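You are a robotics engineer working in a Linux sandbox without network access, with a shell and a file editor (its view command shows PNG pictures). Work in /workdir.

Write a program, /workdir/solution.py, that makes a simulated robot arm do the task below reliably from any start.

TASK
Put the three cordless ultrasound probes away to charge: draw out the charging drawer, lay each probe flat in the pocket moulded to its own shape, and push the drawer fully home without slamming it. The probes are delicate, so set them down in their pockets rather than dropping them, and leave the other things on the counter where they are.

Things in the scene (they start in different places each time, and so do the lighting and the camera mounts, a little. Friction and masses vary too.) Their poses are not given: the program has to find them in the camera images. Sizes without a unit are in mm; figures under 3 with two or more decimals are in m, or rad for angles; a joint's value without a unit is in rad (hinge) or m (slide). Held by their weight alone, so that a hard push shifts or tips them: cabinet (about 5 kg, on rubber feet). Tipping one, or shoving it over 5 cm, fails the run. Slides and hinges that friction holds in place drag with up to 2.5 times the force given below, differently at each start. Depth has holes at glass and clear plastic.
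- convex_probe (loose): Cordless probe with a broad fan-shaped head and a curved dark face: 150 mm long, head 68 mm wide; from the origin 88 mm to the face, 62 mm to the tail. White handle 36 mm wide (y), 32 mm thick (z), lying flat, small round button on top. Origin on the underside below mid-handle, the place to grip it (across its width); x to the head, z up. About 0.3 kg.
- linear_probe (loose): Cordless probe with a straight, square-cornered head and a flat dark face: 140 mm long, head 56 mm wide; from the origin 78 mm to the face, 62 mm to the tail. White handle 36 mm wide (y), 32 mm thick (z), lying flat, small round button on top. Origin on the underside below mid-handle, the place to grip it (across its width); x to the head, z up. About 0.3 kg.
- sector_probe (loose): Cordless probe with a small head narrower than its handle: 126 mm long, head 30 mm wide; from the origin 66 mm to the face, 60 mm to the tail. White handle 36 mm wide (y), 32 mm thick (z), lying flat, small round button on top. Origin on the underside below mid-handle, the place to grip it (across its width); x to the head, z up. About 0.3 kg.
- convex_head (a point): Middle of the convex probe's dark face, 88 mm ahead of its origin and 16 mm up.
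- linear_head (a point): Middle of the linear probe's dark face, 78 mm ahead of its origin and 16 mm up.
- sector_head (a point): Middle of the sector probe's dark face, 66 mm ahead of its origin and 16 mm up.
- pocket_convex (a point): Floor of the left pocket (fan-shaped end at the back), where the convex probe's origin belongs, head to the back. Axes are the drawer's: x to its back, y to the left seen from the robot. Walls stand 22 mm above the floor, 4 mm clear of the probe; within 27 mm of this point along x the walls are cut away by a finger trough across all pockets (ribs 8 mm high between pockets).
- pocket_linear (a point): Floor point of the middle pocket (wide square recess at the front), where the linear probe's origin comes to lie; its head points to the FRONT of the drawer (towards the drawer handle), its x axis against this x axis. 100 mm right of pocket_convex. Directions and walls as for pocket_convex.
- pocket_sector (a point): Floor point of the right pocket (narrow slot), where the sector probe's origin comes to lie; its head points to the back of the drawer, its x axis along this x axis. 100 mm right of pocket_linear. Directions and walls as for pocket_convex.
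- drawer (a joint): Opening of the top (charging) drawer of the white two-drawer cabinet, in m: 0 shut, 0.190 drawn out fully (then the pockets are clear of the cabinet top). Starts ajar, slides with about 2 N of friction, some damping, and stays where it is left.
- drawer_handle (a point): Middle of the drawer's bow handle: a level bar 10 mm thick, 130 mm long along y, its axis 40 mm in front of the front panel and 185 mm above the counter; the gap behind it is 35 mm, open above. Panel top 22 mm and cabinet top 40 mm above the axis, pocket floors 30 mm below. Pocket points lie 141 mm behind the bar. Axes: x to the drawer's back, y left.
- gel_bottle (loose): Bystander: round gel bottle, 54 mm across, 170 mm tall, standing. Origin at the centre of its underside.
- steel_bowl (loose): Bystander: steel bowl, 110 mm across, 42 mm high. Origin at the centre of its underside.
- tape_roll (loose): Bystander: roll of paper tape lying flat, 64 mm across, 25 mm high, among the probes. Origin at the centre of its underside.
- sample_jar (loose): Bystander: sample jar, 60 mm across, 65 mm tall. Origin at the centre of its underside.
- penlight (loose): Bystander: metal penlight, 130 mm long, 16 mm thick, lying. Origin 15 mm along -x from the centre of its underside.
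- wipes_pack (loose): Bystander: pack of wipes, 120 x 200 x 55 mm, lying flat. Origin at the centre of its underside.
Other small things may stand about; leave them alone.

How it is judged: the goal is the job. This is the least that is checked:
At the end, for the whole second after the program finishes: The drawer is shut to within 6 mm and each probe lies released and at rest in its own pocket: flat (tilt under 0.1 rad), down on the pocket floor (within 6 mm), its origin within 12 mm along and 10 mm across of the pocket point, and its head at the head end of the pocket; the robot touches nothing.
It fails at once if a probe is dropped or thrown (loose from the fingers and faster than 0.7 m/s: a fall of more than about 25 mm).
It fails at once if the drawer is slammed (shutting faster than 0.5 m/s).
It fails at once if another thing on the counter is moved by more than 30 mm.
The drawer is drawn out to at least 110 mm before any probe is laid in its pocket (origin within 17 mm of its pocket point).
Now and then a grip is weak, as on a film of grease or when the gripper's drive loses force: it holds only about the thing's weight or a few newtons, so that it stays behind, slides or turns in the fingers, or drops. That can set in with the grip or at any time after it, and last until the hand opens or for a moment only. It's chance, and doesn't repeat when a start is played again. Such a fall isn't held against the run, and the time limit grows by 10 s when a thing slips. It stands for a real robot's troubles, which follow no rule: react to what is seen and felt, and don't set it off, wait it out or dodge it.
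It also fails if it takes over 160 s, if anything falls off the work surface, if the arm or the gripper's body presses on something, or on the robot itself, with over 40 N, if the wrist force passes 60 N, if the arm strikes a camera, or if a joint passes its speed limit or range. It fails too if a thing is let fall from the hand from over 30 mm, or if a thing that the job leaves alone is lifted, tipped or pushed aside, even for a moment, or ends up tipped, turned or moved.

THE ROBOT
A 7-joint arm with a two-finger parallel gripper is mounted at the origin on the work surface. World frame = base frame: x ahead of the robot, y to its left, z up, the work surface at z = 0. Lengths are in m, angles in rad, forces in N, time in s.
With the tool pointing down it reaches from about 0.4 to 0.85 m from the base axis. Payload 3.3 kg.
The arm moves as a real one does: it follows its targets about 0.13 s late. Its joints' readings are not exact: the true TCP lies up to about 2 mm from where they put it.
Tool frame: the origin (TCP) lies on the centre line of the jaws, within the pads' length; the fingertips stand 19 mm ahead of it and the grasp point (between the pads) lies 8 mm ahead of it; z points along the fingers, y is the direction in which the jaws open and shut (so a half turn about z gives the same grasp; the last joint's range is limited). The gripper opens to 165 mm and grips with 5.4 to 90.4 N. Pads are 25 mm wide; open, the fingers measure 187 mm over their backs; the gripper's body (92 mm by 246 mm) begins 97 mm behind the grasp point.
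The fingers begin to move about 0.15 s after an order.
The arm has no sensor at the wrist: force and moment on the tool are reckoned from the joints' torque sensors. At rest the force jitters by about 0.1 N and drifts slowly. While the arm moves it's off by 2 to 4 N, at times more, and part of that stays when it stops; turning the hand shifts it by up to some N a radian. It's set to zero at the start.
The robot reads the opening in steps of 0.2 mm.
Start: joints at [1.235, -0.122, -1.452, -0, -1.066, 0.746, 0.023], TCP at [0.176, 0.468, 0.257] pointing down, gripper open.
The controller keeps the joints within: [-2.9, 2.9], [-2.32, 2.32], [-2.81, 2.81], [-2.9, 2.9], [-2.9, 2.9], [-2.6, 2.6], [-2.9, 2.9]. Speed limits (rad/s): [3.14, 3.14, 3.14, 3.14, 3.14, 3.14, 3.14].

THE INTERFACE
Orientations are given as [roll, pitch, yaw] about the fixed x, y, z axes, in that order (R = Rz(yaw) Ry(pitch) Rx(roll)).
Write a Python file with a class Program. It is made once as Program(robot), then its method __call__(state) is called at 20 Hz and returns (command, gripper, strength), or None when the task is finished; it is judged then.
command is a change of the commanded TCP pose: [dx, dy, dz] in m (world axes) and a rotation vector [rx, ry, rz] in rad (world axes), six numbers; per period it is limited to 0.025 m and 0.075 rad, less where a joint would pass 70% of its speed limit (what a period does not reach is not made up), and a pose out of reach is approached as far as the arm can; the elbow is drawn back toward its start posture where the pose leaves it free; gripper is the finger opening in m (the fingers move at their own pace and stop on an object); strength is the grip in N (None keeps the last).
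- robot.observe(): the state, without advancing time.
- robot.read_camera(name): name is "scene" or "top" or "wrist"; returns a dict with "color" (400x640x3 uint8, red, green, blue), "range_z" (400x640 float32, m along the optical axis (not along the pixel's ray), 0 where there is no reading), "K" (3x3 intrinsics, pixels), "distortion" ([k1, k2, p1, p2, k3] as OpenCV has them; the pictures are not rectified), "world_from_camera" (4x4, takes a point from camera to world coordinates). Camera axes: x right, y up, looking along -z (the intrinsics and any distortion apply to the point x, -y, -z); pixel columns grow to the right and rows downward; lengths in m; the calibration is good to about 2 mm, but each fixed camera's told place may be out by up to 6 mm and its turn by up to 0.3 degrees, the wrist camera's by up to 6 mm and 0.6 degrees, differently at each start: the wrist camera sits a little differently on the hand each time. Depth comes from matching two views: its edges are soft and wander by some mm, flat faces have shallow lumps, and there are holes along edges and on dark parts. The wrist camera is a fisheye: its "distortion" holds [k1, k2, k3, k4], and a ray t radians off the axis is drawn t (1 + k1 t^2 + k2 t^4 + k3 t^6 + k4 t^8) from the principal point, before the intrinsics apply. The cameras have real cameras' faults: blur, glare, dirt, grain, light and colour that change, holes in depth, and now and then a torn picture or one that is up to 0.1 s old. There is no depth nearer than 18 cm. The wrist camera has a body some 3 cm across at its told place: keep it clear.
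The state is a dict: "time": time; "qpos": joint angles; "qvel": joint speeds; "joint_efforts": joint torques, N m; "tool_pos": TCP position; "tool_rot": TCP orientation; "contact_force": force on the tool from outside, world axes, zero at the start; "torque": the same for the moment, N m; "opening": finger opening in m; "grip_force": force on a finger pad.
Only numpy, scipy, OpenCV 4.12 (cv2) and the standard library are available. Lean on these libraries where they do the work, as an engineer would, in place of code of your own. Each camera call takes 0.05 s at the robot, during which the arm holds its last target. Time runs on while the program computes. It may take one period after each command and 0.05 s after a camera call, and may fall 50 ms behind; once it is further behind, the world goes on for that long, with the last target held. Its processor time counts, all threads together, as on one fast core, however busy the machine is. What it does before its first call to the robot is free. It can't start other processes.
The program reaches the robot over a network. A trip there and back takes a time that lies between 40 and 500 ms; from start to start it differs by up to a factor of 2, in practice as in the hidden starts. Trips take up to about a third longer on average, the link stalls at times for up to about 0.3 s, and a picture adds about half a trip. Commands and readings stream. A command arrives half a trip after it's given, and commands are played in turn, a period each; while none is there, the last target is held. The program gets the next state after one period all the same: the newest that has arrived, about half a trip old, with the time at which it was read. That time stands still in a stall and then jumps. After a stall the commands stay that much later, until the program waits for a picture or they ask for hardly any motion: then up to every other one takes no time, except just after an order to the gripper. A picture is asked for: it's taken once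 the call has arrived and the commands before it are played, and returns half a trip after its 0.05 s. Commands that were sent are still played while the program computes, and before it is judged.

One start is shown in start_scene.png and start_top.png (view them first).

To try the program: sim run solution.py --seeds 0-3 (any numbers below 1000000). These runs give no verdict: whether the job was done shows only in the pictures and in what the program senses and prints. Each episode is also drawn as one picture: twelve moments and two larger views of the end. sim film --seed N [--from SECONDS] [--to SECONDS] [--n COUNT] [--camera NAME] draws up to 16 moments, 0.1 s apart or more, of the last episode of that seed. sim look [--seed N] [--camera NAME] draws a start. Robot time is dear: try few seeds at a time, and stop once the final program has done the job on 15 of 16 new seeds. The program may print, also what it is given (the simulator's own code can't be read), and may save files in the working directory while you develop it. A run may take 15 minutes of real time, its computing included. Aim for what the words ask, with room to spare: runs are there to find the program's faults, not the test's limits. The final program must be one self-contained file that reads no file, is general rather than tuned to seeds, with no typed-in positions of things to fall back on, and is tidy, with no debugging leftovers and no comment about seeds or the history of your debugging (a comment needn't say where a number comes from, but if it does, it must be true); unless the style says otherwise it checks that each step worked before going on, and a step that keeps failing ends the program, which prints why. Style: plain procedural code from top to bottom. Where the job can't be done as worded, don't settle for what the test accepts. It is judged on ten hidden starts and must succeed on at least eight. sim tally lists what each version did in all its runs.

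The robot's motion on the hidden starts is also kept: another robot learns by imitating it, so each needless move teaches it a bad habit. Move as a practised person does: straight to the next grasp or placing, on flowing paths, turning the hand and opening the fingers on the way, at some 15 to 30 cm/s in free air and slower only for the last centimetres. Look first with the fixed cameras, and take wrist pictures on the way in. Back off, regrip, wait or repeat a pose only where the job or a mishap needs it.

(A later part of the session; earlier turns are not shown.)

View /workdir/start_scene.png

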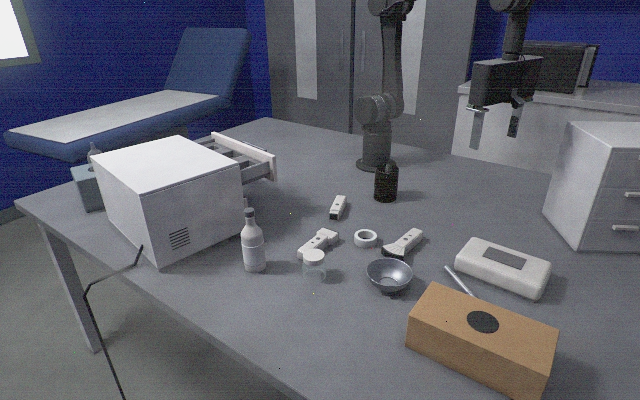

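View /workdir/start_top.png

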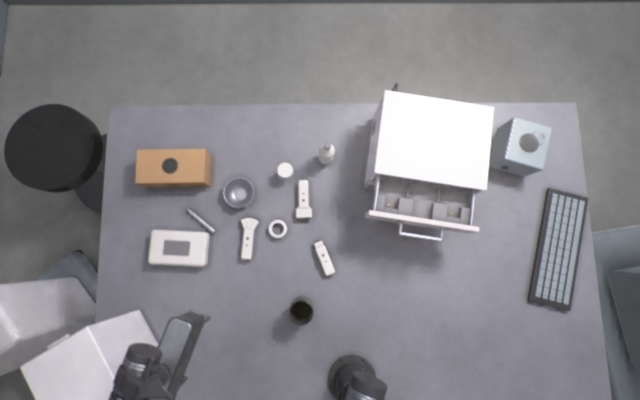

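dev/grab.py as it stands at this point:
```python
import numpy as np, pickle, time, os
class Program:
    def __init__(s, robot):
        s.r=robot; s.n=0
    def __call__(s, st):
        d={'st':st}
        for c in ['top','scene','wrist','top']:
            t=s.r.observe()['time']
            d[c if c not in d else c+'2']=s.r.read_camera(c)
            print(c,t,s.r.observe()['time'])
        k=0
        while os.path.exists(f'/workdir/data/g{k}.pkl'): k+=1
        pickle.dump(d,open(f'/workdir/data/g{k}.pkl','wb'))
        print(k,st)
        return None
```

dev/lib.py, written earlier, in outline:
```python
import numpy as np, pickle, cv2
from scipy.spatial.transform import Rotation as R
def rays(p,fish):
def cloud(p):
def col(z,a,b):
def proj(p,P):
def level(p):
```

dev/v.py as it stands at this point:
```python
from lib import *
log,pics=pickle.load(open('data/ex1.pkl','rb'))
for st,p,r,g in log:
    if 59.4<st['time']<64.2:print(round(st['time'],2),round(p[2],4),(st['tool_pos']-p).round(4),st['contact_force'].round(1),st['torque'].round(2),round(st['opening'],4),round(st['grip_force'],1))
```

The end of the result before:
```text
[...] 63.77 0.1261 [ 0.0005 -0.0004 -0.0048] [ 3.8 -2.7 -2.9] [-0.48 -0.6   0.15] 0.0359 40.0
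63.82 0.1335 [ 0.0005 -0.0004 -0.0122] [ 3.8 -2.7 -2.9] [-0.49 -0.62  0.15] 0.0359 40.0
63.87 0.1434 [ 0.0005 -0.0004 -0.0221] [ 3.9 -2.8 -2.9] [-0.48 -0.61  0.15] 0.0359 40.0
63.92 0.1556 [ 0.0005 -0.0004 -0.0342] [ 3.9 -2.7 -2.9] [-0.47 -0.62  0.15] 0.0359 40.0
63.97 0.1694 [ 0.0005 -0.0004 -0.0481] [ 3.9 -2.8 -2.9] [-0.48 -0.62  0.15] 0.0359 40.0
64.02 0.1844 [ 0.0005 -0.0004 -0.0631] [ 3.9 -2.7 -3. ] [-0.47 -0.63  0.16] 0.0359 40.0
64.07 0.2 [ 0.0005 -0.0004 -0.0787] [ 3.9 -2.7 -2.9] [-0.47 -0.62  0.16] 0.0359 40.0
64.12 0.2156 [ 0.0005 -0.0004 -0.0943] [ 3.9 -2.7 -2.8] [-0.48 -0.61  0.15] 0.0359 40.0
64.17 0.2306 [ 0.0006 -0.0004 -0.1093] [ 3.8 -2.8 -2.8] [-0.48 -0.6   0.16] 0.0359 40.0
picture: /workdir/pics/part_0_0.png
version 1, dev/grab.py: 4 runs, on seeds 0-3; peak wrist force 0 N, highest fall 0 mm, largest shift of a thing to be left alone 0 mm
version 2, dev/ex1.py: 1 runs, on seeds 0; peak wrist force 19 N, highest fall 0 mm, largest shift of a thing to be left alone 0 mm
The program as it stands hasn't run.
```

```bash
cd /workdir; cat > dev/grab.py <<'E'
import pickle, os, hashlib
class Program:
    def __init__(s, robot): s.r=robot
    def __call__(s, st):
        d={'st':st}
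        for c in ['top','wrist']: d[c]=s.r.read_camera(c)
        k=hashlib.md5(d['top']['color'].tobytes()).hexdigest()[:5]
        pickle.dump(d,open(f'/workdir/data/g_{k}.pkl','wb')); print(k)
E
sim run dev/grab.py --seeds 4-15 | grep -v -e peaks -e printed | paste - -
cat > dev/v.py <<'E'
from lib import *
import glob
im=[]
for f in sorted(glob.glob('data/g_*.pkl')):
    d=pickle.load(open(f,'rb'));a=d['top']['color'][60:350,130:560,::-1].copy();cv2.putText(a,f[7:12],(5,15),0,.5,(0,0,255));im.append(cv2.resize(a,None,fx=1.5,fy=1.5))
cv2.imwrite('pics/a.png',np.vstack([np.hstack(im[i:i+3]) for i in (0,3,6,9)]))
E
python3 dev/v.py
```

View /workdir/pics/a.png

```text
seed 4: ran (2.88 s)	    047aa
seed 5: ran (2.79 s)	    37544
seed 6: ran (3.04 s)	    1064a
seed 7: ran (2.77 s)	    9ac4b
seed 8: ran (3.28 s)	    6f366
seed 9: ran (2.93 s)	    1db8c
seed 10: ran (3.04 s)	    389b6
seed 11: ran (2.76 s)	    df301
seed 12: ran (2.68 s)	    2117c
seed 13: ran (2.99 s)	    05a3d
seed 14: ran (3.08 s)	    d54e0
seed 15: ran (2.6 s)	    c8100
12 run
```

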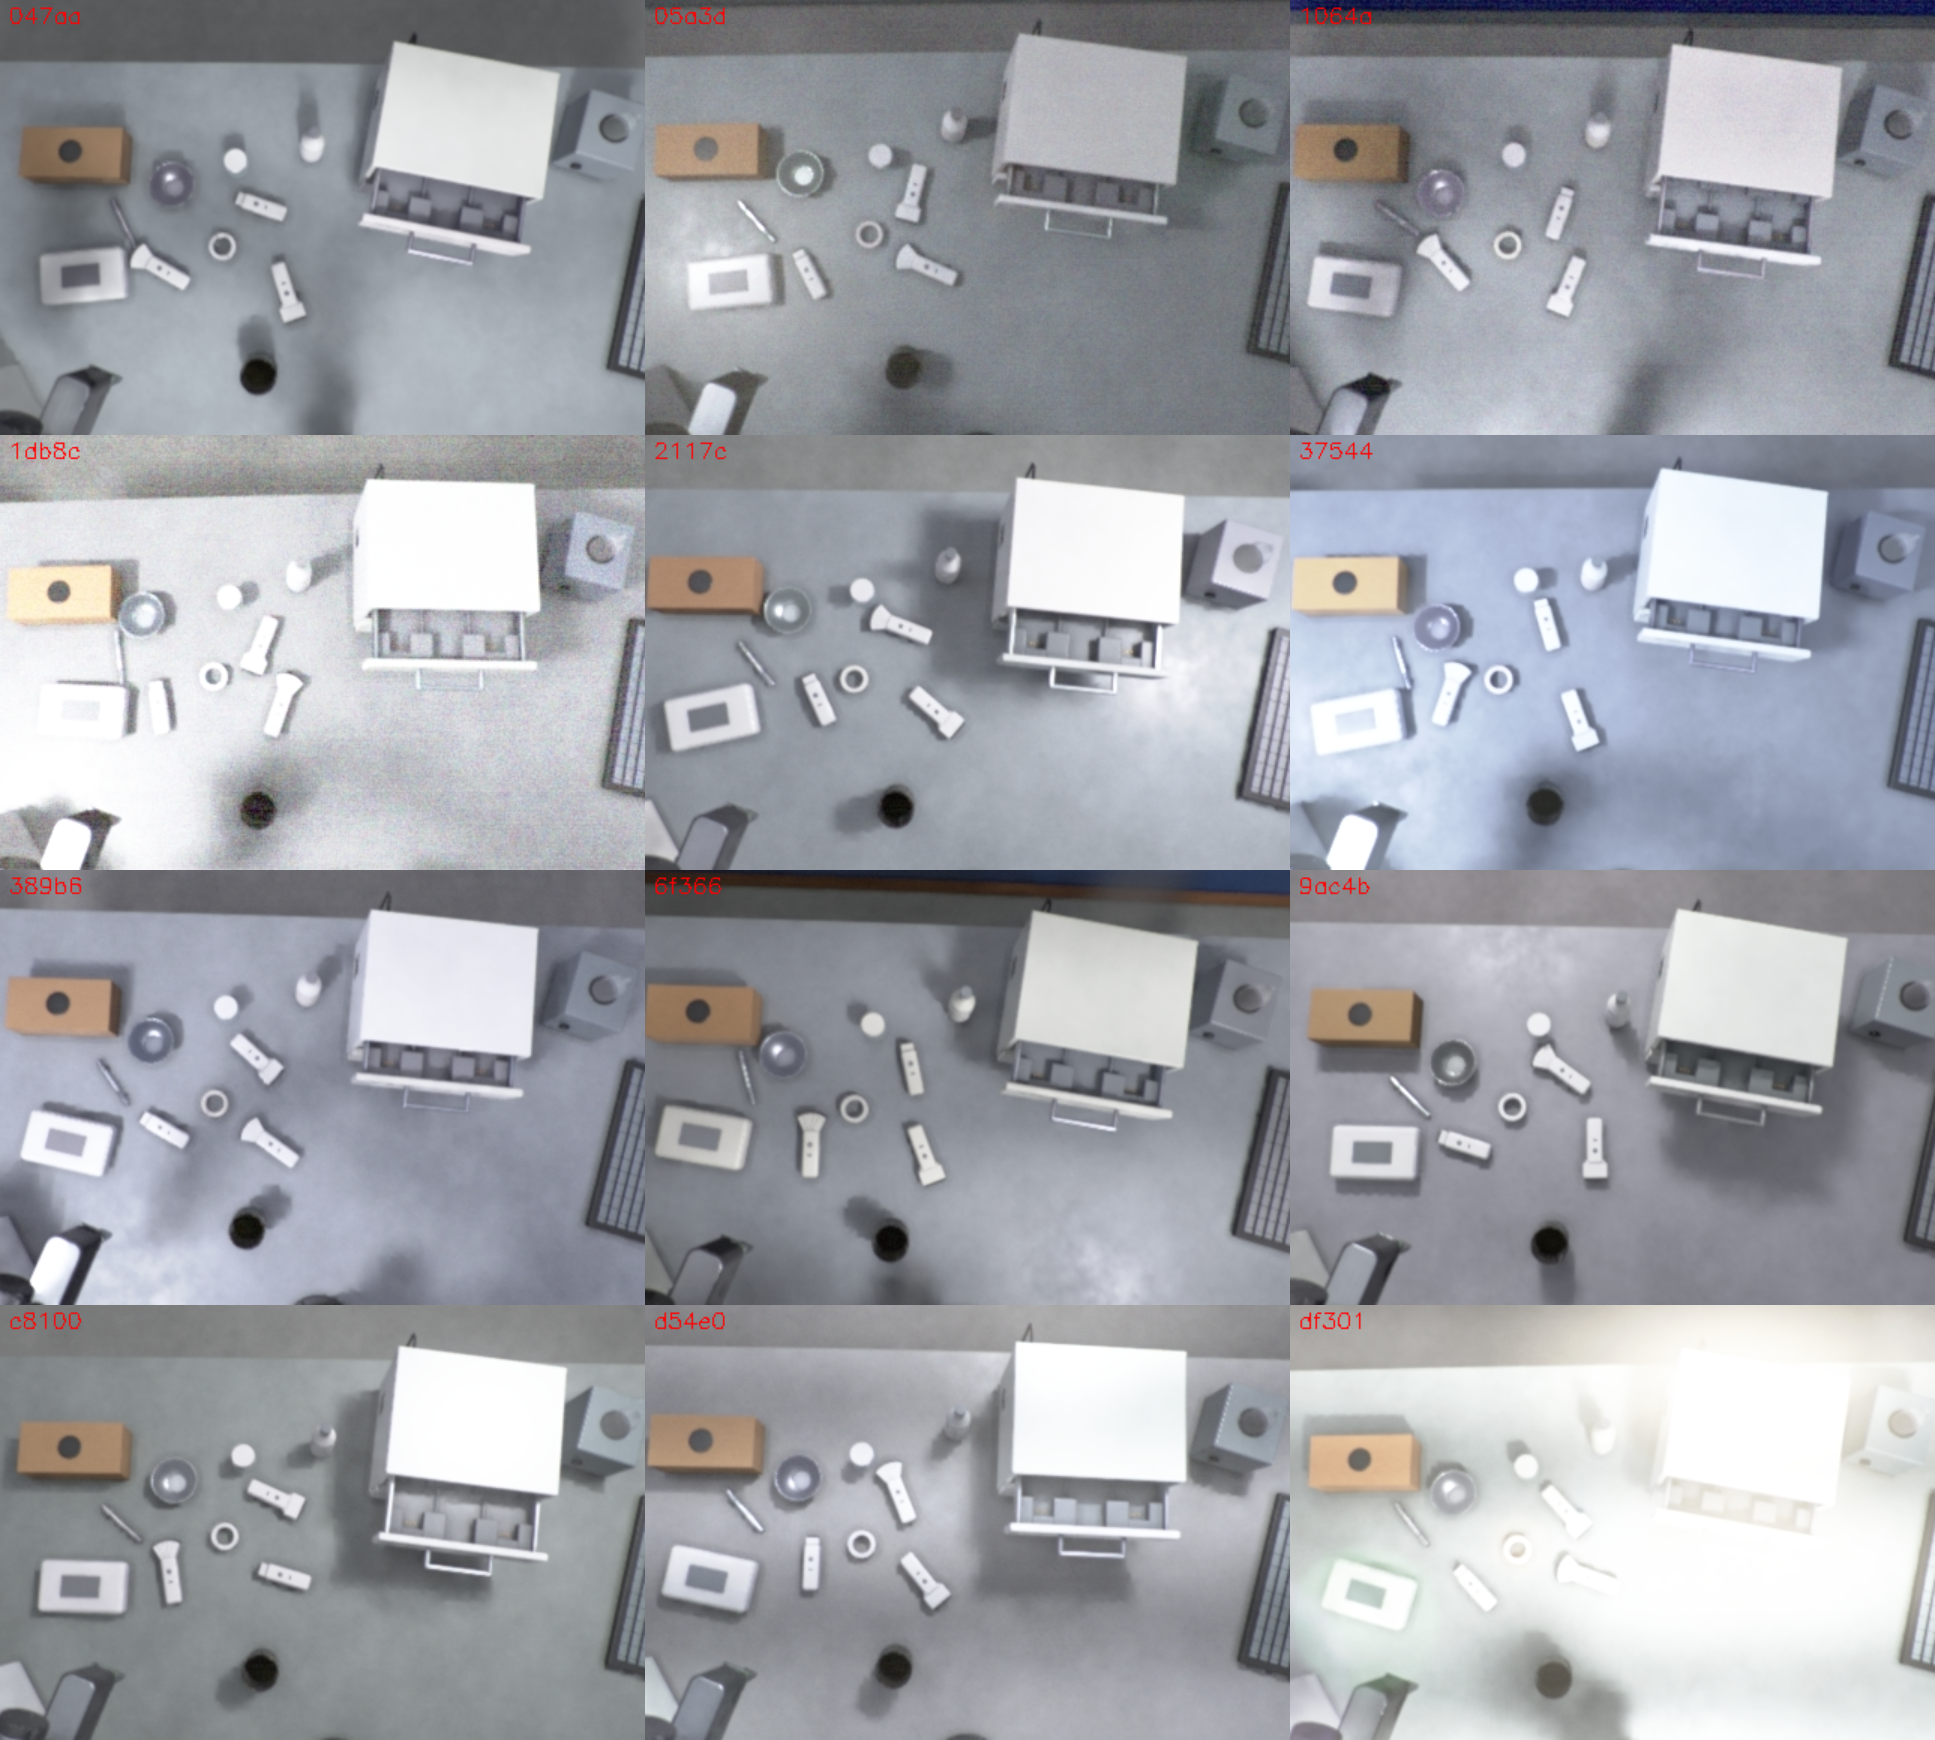

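```bash
cd /workdir; cat > dev/percept.py <<'E'
from types import SimpleNamespace

import cv2
import numpy as np
from scipy.ndimage import map_coordinates
from scipy.optimize import least_squares
from scipy.spatial.transform import Rotation

# Cabinet frame: on the counter below the middle of the top's front edge, x to the back.
# Tray frame: the same axes, on the counter below the middle pocket's point.
CABINET_TOP, PANEL_TOP, BAR_HEIGHT, SIDE_TOP, WALL_TOP, FLOOR = 0.225, 0.207, 0.185, 0.187, 0.177, 0.155
CABINET_DEPTH, CABINET_WIDTH, PANEL_THICK = 0.270, 0.350, 0.014
BAR_AHEAD = 0.040 + PANEL_THICK      # bar axis ahead of the cabinet when the drawer is shut
BAR_TO_POCKETS, BAR_THICK = 0.141, 0.010
HANDLE_WIDTH, HANDLE_TOP, HEAD_TOP = 0.036, 0.032, 0.029

# Outlines are (x, half width) in mm. The head begins at `neck`; `grip` is the place along x
# nearest the centre of mass at which the fingers still fit the trough.
PROBES = {
    "convex": SimpleNamespace(
        outline=[(-62, 14), (-58, 18), (42, 18), (78, 34), (85, 19), (88, 0)],
        recess=[(-66, 22), (38, 22), (66, 34), (66, 38), (92, 38)],
        neck=0.042, grip=0.008, pocket_y=0.1, pocket_yaw=0.0),
    "linear": SimpleNamespace(
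        outline=[(-62, 14), (-58, 18), (32, 18), (44, 28), (78, 28)],
        recess=[(-66, 22), (27, 22), (27, 32), (82, 32)],
        neck=0.038, grip=0.008, pocket_y=0.0, pocket_yaw=np.pi),
    "sector": SimpleNamespace(
        outline=[(-60, 14), (-56, 18), (42, 18), (44, 15), (66, 15)],
        recess=[(-64, 22), (46, 22), (46, 19), (70, 19)],
        neck=0.042, grip=0.0, pocket_y=-0.1, pocket_yaw=0.0),
}
CELL, FIELD_HALF = 0.0005, 0.3       # raster of the outlines' distance fields


class Failure(Exception):
    """A step that can't be made to work."""


# ---------------------------------------------------------------- geometry

def frame(x=0.0, y=0.0, z=0.0, yaw=0.0, pitch=0.0, roll=0.0):
    matrix = np.eye(4)
    matrix[:3, :3] = Rotation.from_euler("ZYX", [yaw, pitch, roll]).as_matrix()
    matrix[:3, 3] = x, y, z
    return matrix


def pose_of(matrix):
    """The inverse of frame(): [x, y, z, yaw, pitch, roll]."""
    return np.r_[matrix[:3, 3], Rotation.from_matrix(matrix[:3, :3]).as_euler("ZYX")]


def to_local(matrix, points):
    return (points - matrix[:3, 3]) @ matrix[:3, :3]


def to_world(matrix, points):
    return points @ matrix[:3, :3].T + matrix[:3, 3]


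def wrap(angle):
    return (angle + np.pi) % (2 * np.pi) - np.pi


def mirrored(half_outline):
    half = np.array(half_outline) / 1000
    return np.vstack([half, half[::-1] * [1, -1]])


def distance_field(*polygons):
    """Signed distance to the polygons' union, negative inside."""
    size = round(2 * FIELD_HALF / CELL) + 1
    mask = np.zeros((size, size), np.uint8)
    for polygon in polygons:
        cv2.fillPoly(mask, [np.round((polygon[:, ::-1] + FIELD_HALF) / CELL).astype(np.int32)], 1)
    outside = cv2.distanceTransform(1 - mask, cv2.DIST_L2, cv2.DIST_MASK_PRECISE)
    inside = cv2.distanceTransform(mask, cv2.DIST_L2, cv2.DIST_MASK_PRECISE)
    return (outside - np.maximum(inside - 1, 0)) * CELL


def distance(field, points):
    return map_coordinates(field, (points[:, :2].T + FIELD_HALF) / CELL, order=1, mode="nearest")


def pocket_in_tray(probe):
    return frame(0, probe.pocket_y, FLOOR, probe.pocket_yaw)


def recess_in_tray(probe):
    return mirrored(probe.recess) * np.cos(probe.pocket_yaw) + [0, probe.pocket_y]


PROBE_FIELD = {kind: distance_field(mirrored(probe.outline)) for kind, probe in PROBES.items()}
CABINET_FIELD = distance_field(mirrored([(0, 500 * CABINET_WIDTH), (1000 * CABINET_DEPTH, 500 * CABINET_WIDTH)]))
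WALL_FIELD = -distance_field(mirrored([(-27, 148), (27, 148)]), *map(recess_in_tray, PROBES.values()))


# ---------------------------------------------------------------- seeing

def pixel_rays(shot, fisheye):
    """Each pixel's point at unit depth, in camera axes."""
    rows, columns = shot["range_z"].shape
    pixels = np.dstack(np.meshgrid(np.arange(columns), np.arange(rows))).reshape(-1, 1, 2).astype(float)
    undistort = cv2.fisheye.undistortPoints if fisheye else cv2.undistortPoints
    flat = undistort(pixels, np.array(shot["K"], float), np.array(shot["distortion"], float))
    return np.dstack([flat.reshape(rows, columns, 2) * [1, -1], -np.ones((rows, columns))])


def depth_view(shot, rays, correction):
    """The picture as a grid of world points (NaN where unknown), its thin holes filled."""
    depth = shot["range_z"].astype(np.float32)
    known = (depth > 0).astype(np.float32)
    thin = cv2.morphologyEx(known, cv2.MORPH_CLOSE, np.ones((5, 5))) > 0
    around = cv2.GaussianBlur(depth, (5, 5), 1.2) / np.maximum(cv2.GaussianBlur(known, (5, 5), 1.2), 1e-6)
    depth = np.where(known > 0, depth, np.where(thin, around, np.nan))
    camera = np.array(shot["world_from_camera"]) @ correction
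    return SimpleNamespace(points=to_world(camera, rays * depth[..., None]), camera=camera, color=shot["color"])


def crop(view, centre, radius):
    """The part of a view that shows the surroundings of a world point."""
    near = np.linalg.norm(view.points[::4, ::4] - centre, axis=2) < radius
    x, y, width, height = 4 * np.array(cv2.boundingRect(near.astype(np.uint8)))
    window = np.s_[y:y + height + 1, x:x + width + 1]
    return SimpleNamespace(points=view.points[window], camera=view.camera, color=view.color[window])


def fit_plane(points, start, scale):
    """Robust fit of z = a x + b y + c."""
    terms = np.c_[points[:, :2], np.ones(len(points))]
    return least_squares(lambda plane: terms @ plane - points[:, 2], start, jac=lambda _: terms.copy(),
                         loss="cauchy", f_scale=scale).x


def levelled(view):
    """The camera's pose, tilted and raised so that the counter comes to lie at z = 0."""
    points = view.points[::5, ::5].reshape(-1, 3)
    points = points[(np.abs(points[:, 2]) < 0.02) & (np.linalg.norm(points[:, :2], axis=1) < 1.0)]
    if len(points) < 300:
        return None
    a, b, c = fit_plane(points, np.zeros(3), 0.002)
    camera = view.camera.copy()
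    camera[:3, :3] = Rotation.from_rotvec([-b, a, 0]).as_matrix() @ camera[:3, :3]
    camera[2, 3] -= a * camera[0, 3] + b * camera[1, 3] + c
    return camera


def finger_offset(view, hand, opening):
    """Where the view puts the middle of the open fingers, in the hand's frame."""
    points = to_local(hand, view.points.reshape(-1, 3))
    middles = []
    for side in (1, -1):
        across = side * points[:, 1] - opening / 2
        finger = points[(np.abs(points[:, 0]) < 0.03) & (np.abs(across) < 0.02) & (np.abs(points[:, 2]) < 0.017)]
        if len(finger) < 60:
            return None
        pad_y = side * np.percentile(side * finger[:, 1], 30)
        pad = finger[np.abs(finger[:, 1] - pad_y) < 0.002]
        middles.append([np.percentile(pad[:, 0], [4, 96]).mean(), pad_y, 0])
    return np.mean(middles, axis=0)


def edge_rays(view, pose, level, top):
    """Sight lines along the edges of a flat top, as their points at the edges' middle and top heights.

    A sight line meets a side that faces the camera at its middle, and grazes any other at its top.
    """
    points = to_local(pose, view.points)
    hidden = ~(points[..., 2] < top + 0.012)
    points[cv2.dilate(hidden.astype(np.uint8), np.ones((5, 5))) > 0] = np.nan
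    middle = []
    for first, second in ((points[:, :-1], points[:, 1:]), (points[:-1], points[1:])):
        crossing = (first[..., 2] - level) * (second[..., 2] - level) < 0
        first, second = first[crossing], second[crossing]
        middle.append(first + (second - first) * (level - first[:, 2:]) / (second[:, 2:] - first[:, 2:]))
    middle = np.vstack(middle)
    eye = to_local(pose, view.camera[:3, 3])
    return to_world(pose, np.stack([middle, middle + (eye - middle) * (top - level) / (eye[2] - level)], axis=1))


def edge_errors(field, rays):
    return distance(field, rays.reshape(-1, 3)).reshape(-1, 2).min(axis=1)


def fit_outline(field, rays, pose, reach):
    """Slide and turn a pose in its own plane until the outline lies on the edges within reach of it.

    Returns the new pose and the number of edge points on the outline.
    """
    def errors(move, local):
        cos, sin = np.cos(move[2]), np.sin(move[2])
        return edge_errors(field, (local - [move[0], move[1], 0]) @ [[cos, -sin, 0], [sin, cos, 0], [0, 0, 1]])

    local, move = to_local(pose, rays), np.zeros(3)
    for limit in (reach, 0.005):
        near = local[np.abs(errors(move, local)) < limit]
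        if len(near) < 10:
            return pose, 0
        near = near[::1 + len(near) // 400]
        move = least_squares(lambda m: np.r_[errors(m, near), m * [0.3, 0.3, 0.03]], move, x_scale=[1, 1, 10],
                             loss="cauchy", f_scale=limit / 4, ftol=1e-4).x
    return pose @ frame(move[0], move[1], 0, move[2]), int(np.sum(np.abs(errors(move, local)) < 0.003))


def blobs(view, mask, opening):
    """Middle, long-axis direction and extents of each patch of a mask, thin parts removed."""
    kernel = cv2.getStructuringElement(cv2.MORPH_ELLIPSE, (opening, opening))
    mask = cv2.morphologyEx(cv2.medianBlur(mask.astype(np.uint8), 3), cv2.MORPH_OPEN, kernel)
    count, labels, stats, _ = cv2.connectedComponentsWithStats(mask)
    for label in np.flatnonzero(stats[:, cv2.CC_STAT_AREA] > 60)[1:]:
        points = view.points[labels == label]
        points = points[np.isfinite(points[:, 2])]
        yield points


def rough_cabinet(view):
    """The cabinet's frame from the level rectangle of its top's size and height, or None."""
    for points in blobs(view, np.abs(view.points[..., 2] - CABINET_TOP) < 0.008, 7):
        centre, sides, angle = cv2.minAreaRect(points[:, :2].astype(np.float32))
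        if np.abs(np.sort(sides) - [CABINET_DEPTH, CABINET_WIDTH]).max() < 0.04:
            yaw = np.radians(angle) + (np.pi / 2 if sides[0] > sides[1] else 0)
            if np.cos(yaw - np.arctan2(centre[1], centre[0])) < 0:
                yaw += np.pi
            return frame(*centre, 0, yaw) @ frame(-CABINET_DEPTH / 2)
    return None


def fit_cabinet(view, cabinet):
    """The cabinet's refined frame and the drawer's opening, or None."""
    view = crop(view, to_world(cabinet, np.array([0.03, 0, CABINET_TOP])), 0.32)
    rays = edge_rays(view, cabinet, CABINET_TOP - 0.012, CABINET_TOP)
    cabinet, support = fit_outline(CABINET_FIELD, rays, cabinet, 0.02)
    x, y, z = to_local(cabinet, view.points.reshape(-1, 3)).T
    x = x[(np.abs(z - PANEL_TOP) < 0.005) & (np.abs(y) < 0.15) & (x < 0) & (x > -0.22)]
    if support < 100 or len(x) < 60:
        return None
    counts, bins = np.histogram(x, np.arange(-0.22, 0.001, 0.002))
    peak = bins[np.convolve(counts, np.ones(5), "same").argmax()]
    return cabinet, -np.median(x[np.abs(x - peak) < 0.012]) - PANEL_THICK / 2


def fit_tray(view, tray):
    """The tray's frame, refined on the pockets' walls, or None."""
    view = crop(view, to_world(tray, np.array([0, 0, WALL_TOP])), 0.18)
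    rays = edge_rays(view, tray, (FLOOR + WALL_TOP) / 2, WALL_TOP - 0.004)
    rays = rays[(np.abs(to_local(tray, rays[:, 0])[:, :2]) < [0.098, 0.142]).all(axis=1)]
    tray, support = fit_outline(WALL_FIELD, rays, tray, 0.01)
    return tray if support >= 60 else None


def top_errors(view, pose, kind):
    """The seen points inside a probe's outline, in its frame, z counted from where its top belongs."""
    points = to_local(pose, view.points.reshape(-1, 3))
    points = points[(np.abs(points - [0, 0, HANDLE_TOP]) < [0.09, 0.04, 0.05]).all(axis=1)]
    points = points[distance(PROBE_FIELD[kind], points) < -0.005]
    points[:, 2] -= np.where(points[:, 0] < PROBES[kind].neck, HANDLE_TOP, HEAD_TOP)
    return points


def read_probe(view, middle, kinds):
    """Fit each kind, either way round, to the probe whose rough frame has its origin below its middle.

    Returns {kind: (misfit, pose)}, the misfit being 0 for a perfect match and about 1 for none.
    """
    view = crop(view, to_world(middle, np.array([0, 0, 0.02])), 0.12)
    rays = edge_rays(view, middle, HANDLE_TOP / 2, HEAD_TOP)
    rays = rays[(np.abs(to_local(middle, rays[:, 1])[:, :2]) < [0.095, 0.042]).all(axis=1)]
    readings = {}
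    for kind in kinds:
        outline = mirrored(PROBES[kind].outline)
        fits = []
        for turn in (0, np.pi):
            pose = middle @ frame(yaw=turn) @ frame(-(outline[:, 0].min() + outline[:, 0].max()) / 2)
            pose, support = fit_outline(PROBE_FIELD[kind], rays, pose, 0.02)
            top = top_errors(view, pose, kind)[:, 2]
            if support < 30 or len(top) < 30:
                fits.append((1.0, pose))
                continue
            edges = edge_errors(PROBE_FIELD[kind], to_local(pose, rays))
            errors = (edges, top - np.clip(np.median(top), -0.003, 0.003))
            fits.append((sum(np.mean(np.minimum((e / 0.005) ** 2, 1)) for e in errors) / 2, pose))
        readings[kind] = fits
    return readings


def lying_probes(view):
    """Rough frames of the probe-sized things that lie on the counter."""
    found = []
    for points in blobs(view, np.abs(view.points[..., 2] - HEAD_TOP) < 0.009, 5):
        middle = points.mean(axis=0)
        axis = np.linalg.eigh(np.cov(points[:, :2].T))[1][:, 1]
        pose = frame(middle[0], middle[1], 0, np.arctan2(axis[1], axis[0]))
        low, high = np.percentile(to_local(pose, points)[:, :2], [1, 99], axis=0)
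        length, width = high - low
        if 0.09 < length < 0.18 and 0.018 < width < 0.08:
            found.append(pose @ frame((low[0] + high[0]) / 2))
    return found
E
cat > dev/t1.py <<'E'
import glob,pickle,time
from percept import *
np.set_printoptions(precision=4,suppress=True,linewidth=160)
rays={};ims=[]
def tool(st):
    T=np.eye(4);T[:3,:3]=Rotation.from_euler('xyz',st['tool_rot']).as_matrix();T[:3,3]=st['tool_pos'];return T@frame(pitch=np.pi)
for f in sorted(glob.glob('data/g*.pkl')):
    d=pickle.load(open(f,'rb'));t0=time.process_time();V={}
    for c in ['top','wrist']:
        if c not in rays:rays[c]=pixel_rays(d[c],c=='wrist')
        v=depth_view(d[c],rays[c],np.eye(4));V[c]=depth_view(d[c],rays[c],np.linalg.inv(v.camera)@levelled(v))
    off=finger_offset(V['wrist'],tool(d['st']),d['st']['opening'])
    t1=time.process_time()
    v=V['top'];cab,o=fit_cabinet(v,rough_cabinet(v))
    print(f,off*1000,pose_of(cab)[[0,1,3]],round(o,4))
    for m in lying_probes(v):
        r=read_probe(v,m,PROBES)
        print('   ',pose_of(m)[:2],{k:[(round(float(a),2),round(np.degrees(pose_of(p)[3]))) for a,p in sorted(x,key=lambda t:t[0])] for k,x in r.items()})
    print('   ',t1-t0,time.process_time()-t1)
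E
OMP_NUM_THREADS=1 python3 dev/t1.py
```

```text
data/g0.pkl [ 2.7854 -1.3963  0.    ] [ 0.6381 -0.2436 -0.0901] 0.0696
    [0.6154 0.1584] {'convex': [(0.42, 51), (0.48, -124)], 'linear': [(0.41, 49), (0.46, -123)], 'sector': [(0.4, -126), (0.43, 55)]}
    [0.4528 0.3809] {'convex': [(0.4, -158), (0.5, 25)], 'linear': [(0.4, -159), (0.47, 29)], 'sector': [(0.41, 19), (0.44, -159)]}
    [0.4393 0.1006] {'convex': [(0.49, -176), (0.5, 6)], 'linear': [(0.46, 6), (0.51, -178)], 'sector': [(0.28, 3), (0.34, -175)]}
    0.09662910499999999 0.14092845500000006
data/g1.pkl [-0.0286  3.2979  0.    ] [ 0.6446 -0.2034 -0.0153] 0.0841
    [0.6869 0.47  ] {'convex': [(0.72, -41), (0.74, 133)], 'linear': [(0.73, -50), (0.74, 135)], 'sector': [(0.71, -45), (0.72, 130)]}
    [0.5995 0.1715] {'convex': [(0.49, 174), (0.57, -1)], 'linear': [(0.48, -6), (0.52, 175)], 'sector': [(0.34, -7), (0.35, 173)]}
    [0.4542 0.363 ] {'convex': [(0.34, -176), (0.45, 2)], 'linear': [(0.28, -175), (0.46, 3)], 'sector': [(0.35, -179), (0.36, 3)]}
    [0.4454 0.1269] {'convex': [(0.34, 34), (0.47, -149)], 'linear': [(0.36, 35), (0.46, -153)], 'sector': [(0.38, 35), (0.4, -147)]}
    0.03436415299999995 0.17649441600000004
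data/g2.pkl [-2.2196 -0.7764  0.    ] [ 0.6465 -0.229  -0.1779] 0.0694
    [0.6229 0.1781] {'convex': [(0.41, -5), (0.46, 175)], 'linear': [(0.42, -5), (0.48, 175)], 'sector': [(0.28, -5), (0.33, 176)]}
    [0.463  0.1113] {'convex': [(0.26, 57), (0.44, -127)], 'linear': [(0.3, 58), (0.44, -132)], 'sector': [(0.34, 58), (0.38, -123)]}
    [0.4487 0.3541] {'convex': [(0.37, -128), (0.48, 53)], 'linear': [(0.32, -129), (0.53, 48)], 'sector': [(0.43, -125), (0.46, 55)]}
    0.035350602999999925 0.14259421900000002
data/g3.pkl [-0.3264 -3.7108  0.    ] [ 0.6529 -0.2457 -0.1949] 0.1147
    [0.6899 0.4553] {'convex': [(0.75, -8), (0.76, 166)], 'linear': [(0.74, -10), (0.77, 167)], 'sector': [(0.72, -12), (0.73, 167)]}
    [0.647 0.159] {'convex': [(0.36, -121), (0.5, 60)], 'linear': [(0.36, -123), (0.47, 64)], 'sector': [(0.33, 56), (0.35, -124)]}
    [0.4767 0.1108] {'convex': [(0.34, 32), (0.43, -150)], 'linear': [(0.41, 32), (0.49, -152)], 'sector': [(0.39, 34), (0.42, -148)]}
    [0.4392 0.3876] {'convex': [(0.45, 55), (0.49, -123)], 'linear': [(0.47, 55), (0.51, -123)], 'sector': [(0.28, -122), (0.29, 59)]}
    0.03694952200000001 0.16337007299999984
data/g_047aa.pkl [ 4.0083 -0.9495  0.    ] [ 0.6522 -0.2336 -0.1913] 0.1022
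    [0.6271 0.1755] {'convex': [(0.46, 73), (0.47, -106)], 'linear': [(0.48, 75), (0.49, -105)], 'sector': [(0.3, -110), (0.32, 72)]}
    [0.4756 0.4122] {'convex': [(0.36, 57), (0.46, -121)], 'linear': [(0.43, 59), (0.53, -119)], 'sector': [(0.42, 56), (0.43, -123)]}
    [0.4232 0.1105] {'convex': [(0.31, -162), (0.5, 17)], 'linear': [(0.24, -163), (0.46, 9)], 'sector': [(0.38, -162), (0.39, 20)]}
    0.031908154999999994 0.1367930209999999
data/g_05a3d.pkl [ 1.2521 -2.9933  0.    ] [ 0.6437 -0.2011 -0.1468] 0.0594
    [0.642  0.1487] {'convex': [(0.36, 167), (0.54, -21)], 'linear': [(0.3, 167), (0.51, -22)], 'sector': [(0.48, 166), (0.54, -15)]}
    [0.456  0.3934] {'convex': [(0.44, -154), (0.46, 25)], 'linear': [(0.4, 26), (0.46, -153)], 'sector': [(0.21, 26), (0.23, -154)]}
    [0.4673 0.1174] {'convex': [(0.26, 64), (0.45, -110)], 'linear': [(0.31, 65), (0.51, -107)], 'sector': [(0.39, 65), (0.4, -115)]}
    0.0324250650000002 0.1449707699999998
data/g_1064a.pkl [ 2.4018 -2.6471  0.    ] [ 0.6426 -0.2373 -0.1195] 0.1231
    [0.6055 0.1355] {'convex': [(0.42, 166), (0.44, -13)], 'linear': [(0.37, -14), (0.45, 166)], 'sector': [(0.21, -15), (0.27, 166)]}
    [0.4839 0.4033] {'convex': [(0.3, 43), (0.38, -137)], 'linear': [(0.38, 43), (0.43, -143)], 'sector': [(0.36, -136), (0.38, 43)]}
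    [0.4312 0.1158] {'convex': [(0.41, 158), (0.54, -19)], 'linear': [(0.32, 160), (0.5, -13)], 'sector': [(0.4, 154), (0.4, -29)]}
    0.030381816999999867 0.13071273799999994
data/g_1db8c.pkl [ 1.1482 -2.5518  0.    ] [ 0.6605 -0.2347 -0.0368] 0.1094
    [0.716  0.4775] {'convex': [(0.78, 153), (0.79, -25)], 'linear': [(0.77, 154), (0.77, -21)], 'sector': [(0.74, 146), (0.75, -30)]}
    [0.6179 0.1597] {'convex': [(0.36, 158), (0.54, -33)], 'linear': [(0.29, 158), (0.54, -32)], 'sector': [(0.48, -24), (0.49, 156)]}
    [0.4789 0.117 ] {'convex': [(0.2, -18), (0.44, 164)], 'linear': [(0.26, -18), (0.5, 157)], 'sector': [(0.35, 163), (0.39, -17)]}
    [0.4812 0.4029] {'convex': [(0.52, 9), (0.54, -169)], 'linear': [(0.53, -171), (0.54, 21)], 'sector': [(0.35, 7), (0.39, -169)]}
    0.03221900500000019 0.17551715499999965
data/g_2117c.pkl [ 4.4729 -1.0042  0.    ] [ 0.6477 -0.2277 -0.0952] 0.0992
    [0.7149 0.4534] {'convex': [(0.77, 128), (0.78, -50)], 'linear': [(0.75, -44), (0.75, 128)], 'sector': [(0.73, -48), (0.73, 132)]}
    [0.6476 0.1639] {'convex': [(0.29, 70), (0.5, -107)], 'linear': [(0.34, 70), (0.52, -115)], 'sector': [(0.45, 71), (0.48, -110)]}
    [0.479  0.3548] {'convex': [(0.43, 25), (0.48, -143)], 'linear': [(0.43, 24), (0.47, -142)], 'sector': [(0.3, 29), (0.32, -154)]}
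    [0.452  0.0815] {'convex': [(0.37, -130), (0.51, 49)], 'linear': [(0.29, -131), (0.49, 50)], 'sector': [(0.36, 53), (0.42, -129)]}
    0.03076903600000014 0.15652327899999996
data/g_37544.pkl [ 6.8314 -1.9708  0.    ] [ 0.6493 -0.2151 -0.1455] 0.0693
    [0.6508 0.1635] {'convex': [(0.43, 17), (0.49, -163)], 'linear': [(0.44, 18), (0.52, -170)], 'sector': [(0.28, 17), (0.35, -161)]}
    [0.4928 0.3901] {'convex': [(0.27, -22), (0.39, 156)], 'linear': [(0.33, -21), (0.48, 166)], 'sector': [(0.36, 154), (0.39, -24)]}
    [0.4249 0.0946] {'convex': [(0.38, -162), (0.46, 12)], 'linear': [(0.29, -163), (0.41, 8)], 'sector': [(0.44, 12), (0.47, -166)]}
    0.028721727999999835 0.1247047939999999
data/g_389b6.pkl [-1.5355  2.4344  0.    ] [ 0.6435 -0.2317 -0.0728] 0.072
    [0.6378 0.1564] {'convex': [(0.28, -131), (0.48, 47)], 'linear': [(0.25, -131), (0.41, 41)], 'sector': [(0.34, -130), (0.37, 52)]}
    [0.4647 0.3723] {'convex': [(0.47, -123), (0.53, 59)], 'linear': [(0.47, 58), (0.57, -122)], 'sector': [(0.33, 60), (0.34, -121)]}
    [0.4349 0.1199] {'convex': [(0.24, 56), (0.44, -125)], 'linear': [(0.32, 57), (0.46, -131)], 'sector': [(0.42, 55), (0.42, -127)]}
    0.029703357000000263 0.13289313799999958
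data/g_6f366.pkl [0.7462 2.0475 0.    ] [ 0.6481 -0.2299 -0.1825] 0.0883
    [0.631 0.129] {'convex': [(0.48, -161), (0.55, 13)], 'linear': [(0.46, -159), (0.53, 9)], 'sector': [(0.36, 16), (0.38, -161)]}
    [0.4541 0.3604] {'convex': [(0.33, 1), (0.45, 179)], 'linear': [(0.38, 3), (0.48, 176)], 'sector': [(0.39, 5), (0.41, -174)]}
    [0.4327 0.1004] {'convex': [(0.28, -157), (0.51, 22)], 'linear': [(0.25, -158), (0.48, 20)], 'sector': [(0.4, -157), (0.44, 21)]}
    0.029313836999999676 0.1289669
data/g_9ac4b.pkl [2.3493 1.3601 0.    ] [ 0.644  -0.2134 -0.1541] 0.0839
    [0.6261 0.1592] {'convex': [(0.27, 54), (0.52, -126)], 'linear': [(0.38, 55), (0.59, -126)], 'sector': [(0.47, 55), (0.52, -126)]}
    [0.4456 0.074 ] {'convex': [(0.36, -177), (0.5, -1)], 'linear': [(0.33, -175), (0.45, -4)], 'sector': [(0.39, 4), (0.41, -177)]}
    [0.4453 0.3689] {'convex': [(0.47, -104), (0.48, 70)], 'linear': [(0.49, 70), (0.5, -103)], 'sector': [(0.31, 75), (0.35, -106)]}
    0.02805917899999999 0.12499895199999989
data/g_c8100.pkl [4.2066 4.5734 0.    ] [ 0.6477 -0.2486 -0.1092] 0.1248
    [0.7091 0.3981] {'convex': [(0.75, 111), (0.78, -64)], 'linear': [(0.76, 110), (0.8, -67)], 'sector': [(0.75, 111), (0.76, -67)]}
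    [0.6424 0.1439] {'convex': [(0.33, -114), (0.43, 73)], 'linear': [(0.29, -114), (0.41, 74)], 'sector': [(0.38, 72), (0.4, -110)]}
    [0.4626 0.3865] {'convex': [(0.3, 11), (0.45, -173)], 'linear': [(0.34, 12), (0.46, -176)], 'sector': [(0.42, 9), (0.47, -167)]}
    [0.4544 0.1222] {'convex': [(0.42, 78), (0.46, -102)], 'linear': [(0.48, -102), (0.5, 82)], 'sector': [(0.3, 77), (0.34, -102)]}
    0.030088966000000106 0.158393008
data/g_d54e0.pkl [-0.6403 -2.4327  0.    ] [ 0.649  -0.2183 -0.037 ] 0.0996
    [0.6966 0.4239] {'convex': [(0.73, -86), (0.75, 95)], 'linear': [(0.76, -84), (0.76, 98)], 'sector': [(0.7, 93), (0.71, -87)]}
    [0.6391 0.1779] {'convex': [(0.2, 24), (0.42, -146)], 'linear': [(0.26, 25), (0.46, -145)], 'sector': [(0.39, 25), (0.4, -155)]}
    [0.4638 0.3734] {'convex': [(0.47, -178), (0.52, 1)], 'linear': [(0.5, -178), (0.53, 1)], 'sector': [(0.34, 1), (0.37, -178)]}
    [0.4349 0.1137] {'convex': [(0.34, -140), (0.48, 39)], 'linear': [(0.27, -140), (0.43, 33)], 'sector': [(0.41, 41), (0.42, -138)]}
    0.028968997999999857 0.17703793600000006
data/g_df301.pkl [-2.0384 -0.9663  0.    ] [ 0.6378 -0.2169 -0.1959] 0.0743
    [0.6193 0.1438] {'convex': [(0.39, -139), (0.47, 45)], 'linear': [(0.3, -138), (0.45, 45)], 'sector': [(0.35, 45), (0.39, -137)]}
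    [0.4623 0.0938] {'convex': [(0.27, 70), (0.43, -110)], 'linear': [(0.34, 70), (0.5, -103)], 'sector': [(0.39, -111), (0.4, 69)]}
    [0.4438 0.3558] {'convex': [(0.46, 43), (0.49, -136)], 'linear': [(0.48, 42), (0.48, -132)], 'sector': [(0.31, 44), (0.38, -137)]}
    0.0317443260000001 0.13270843899999996
```

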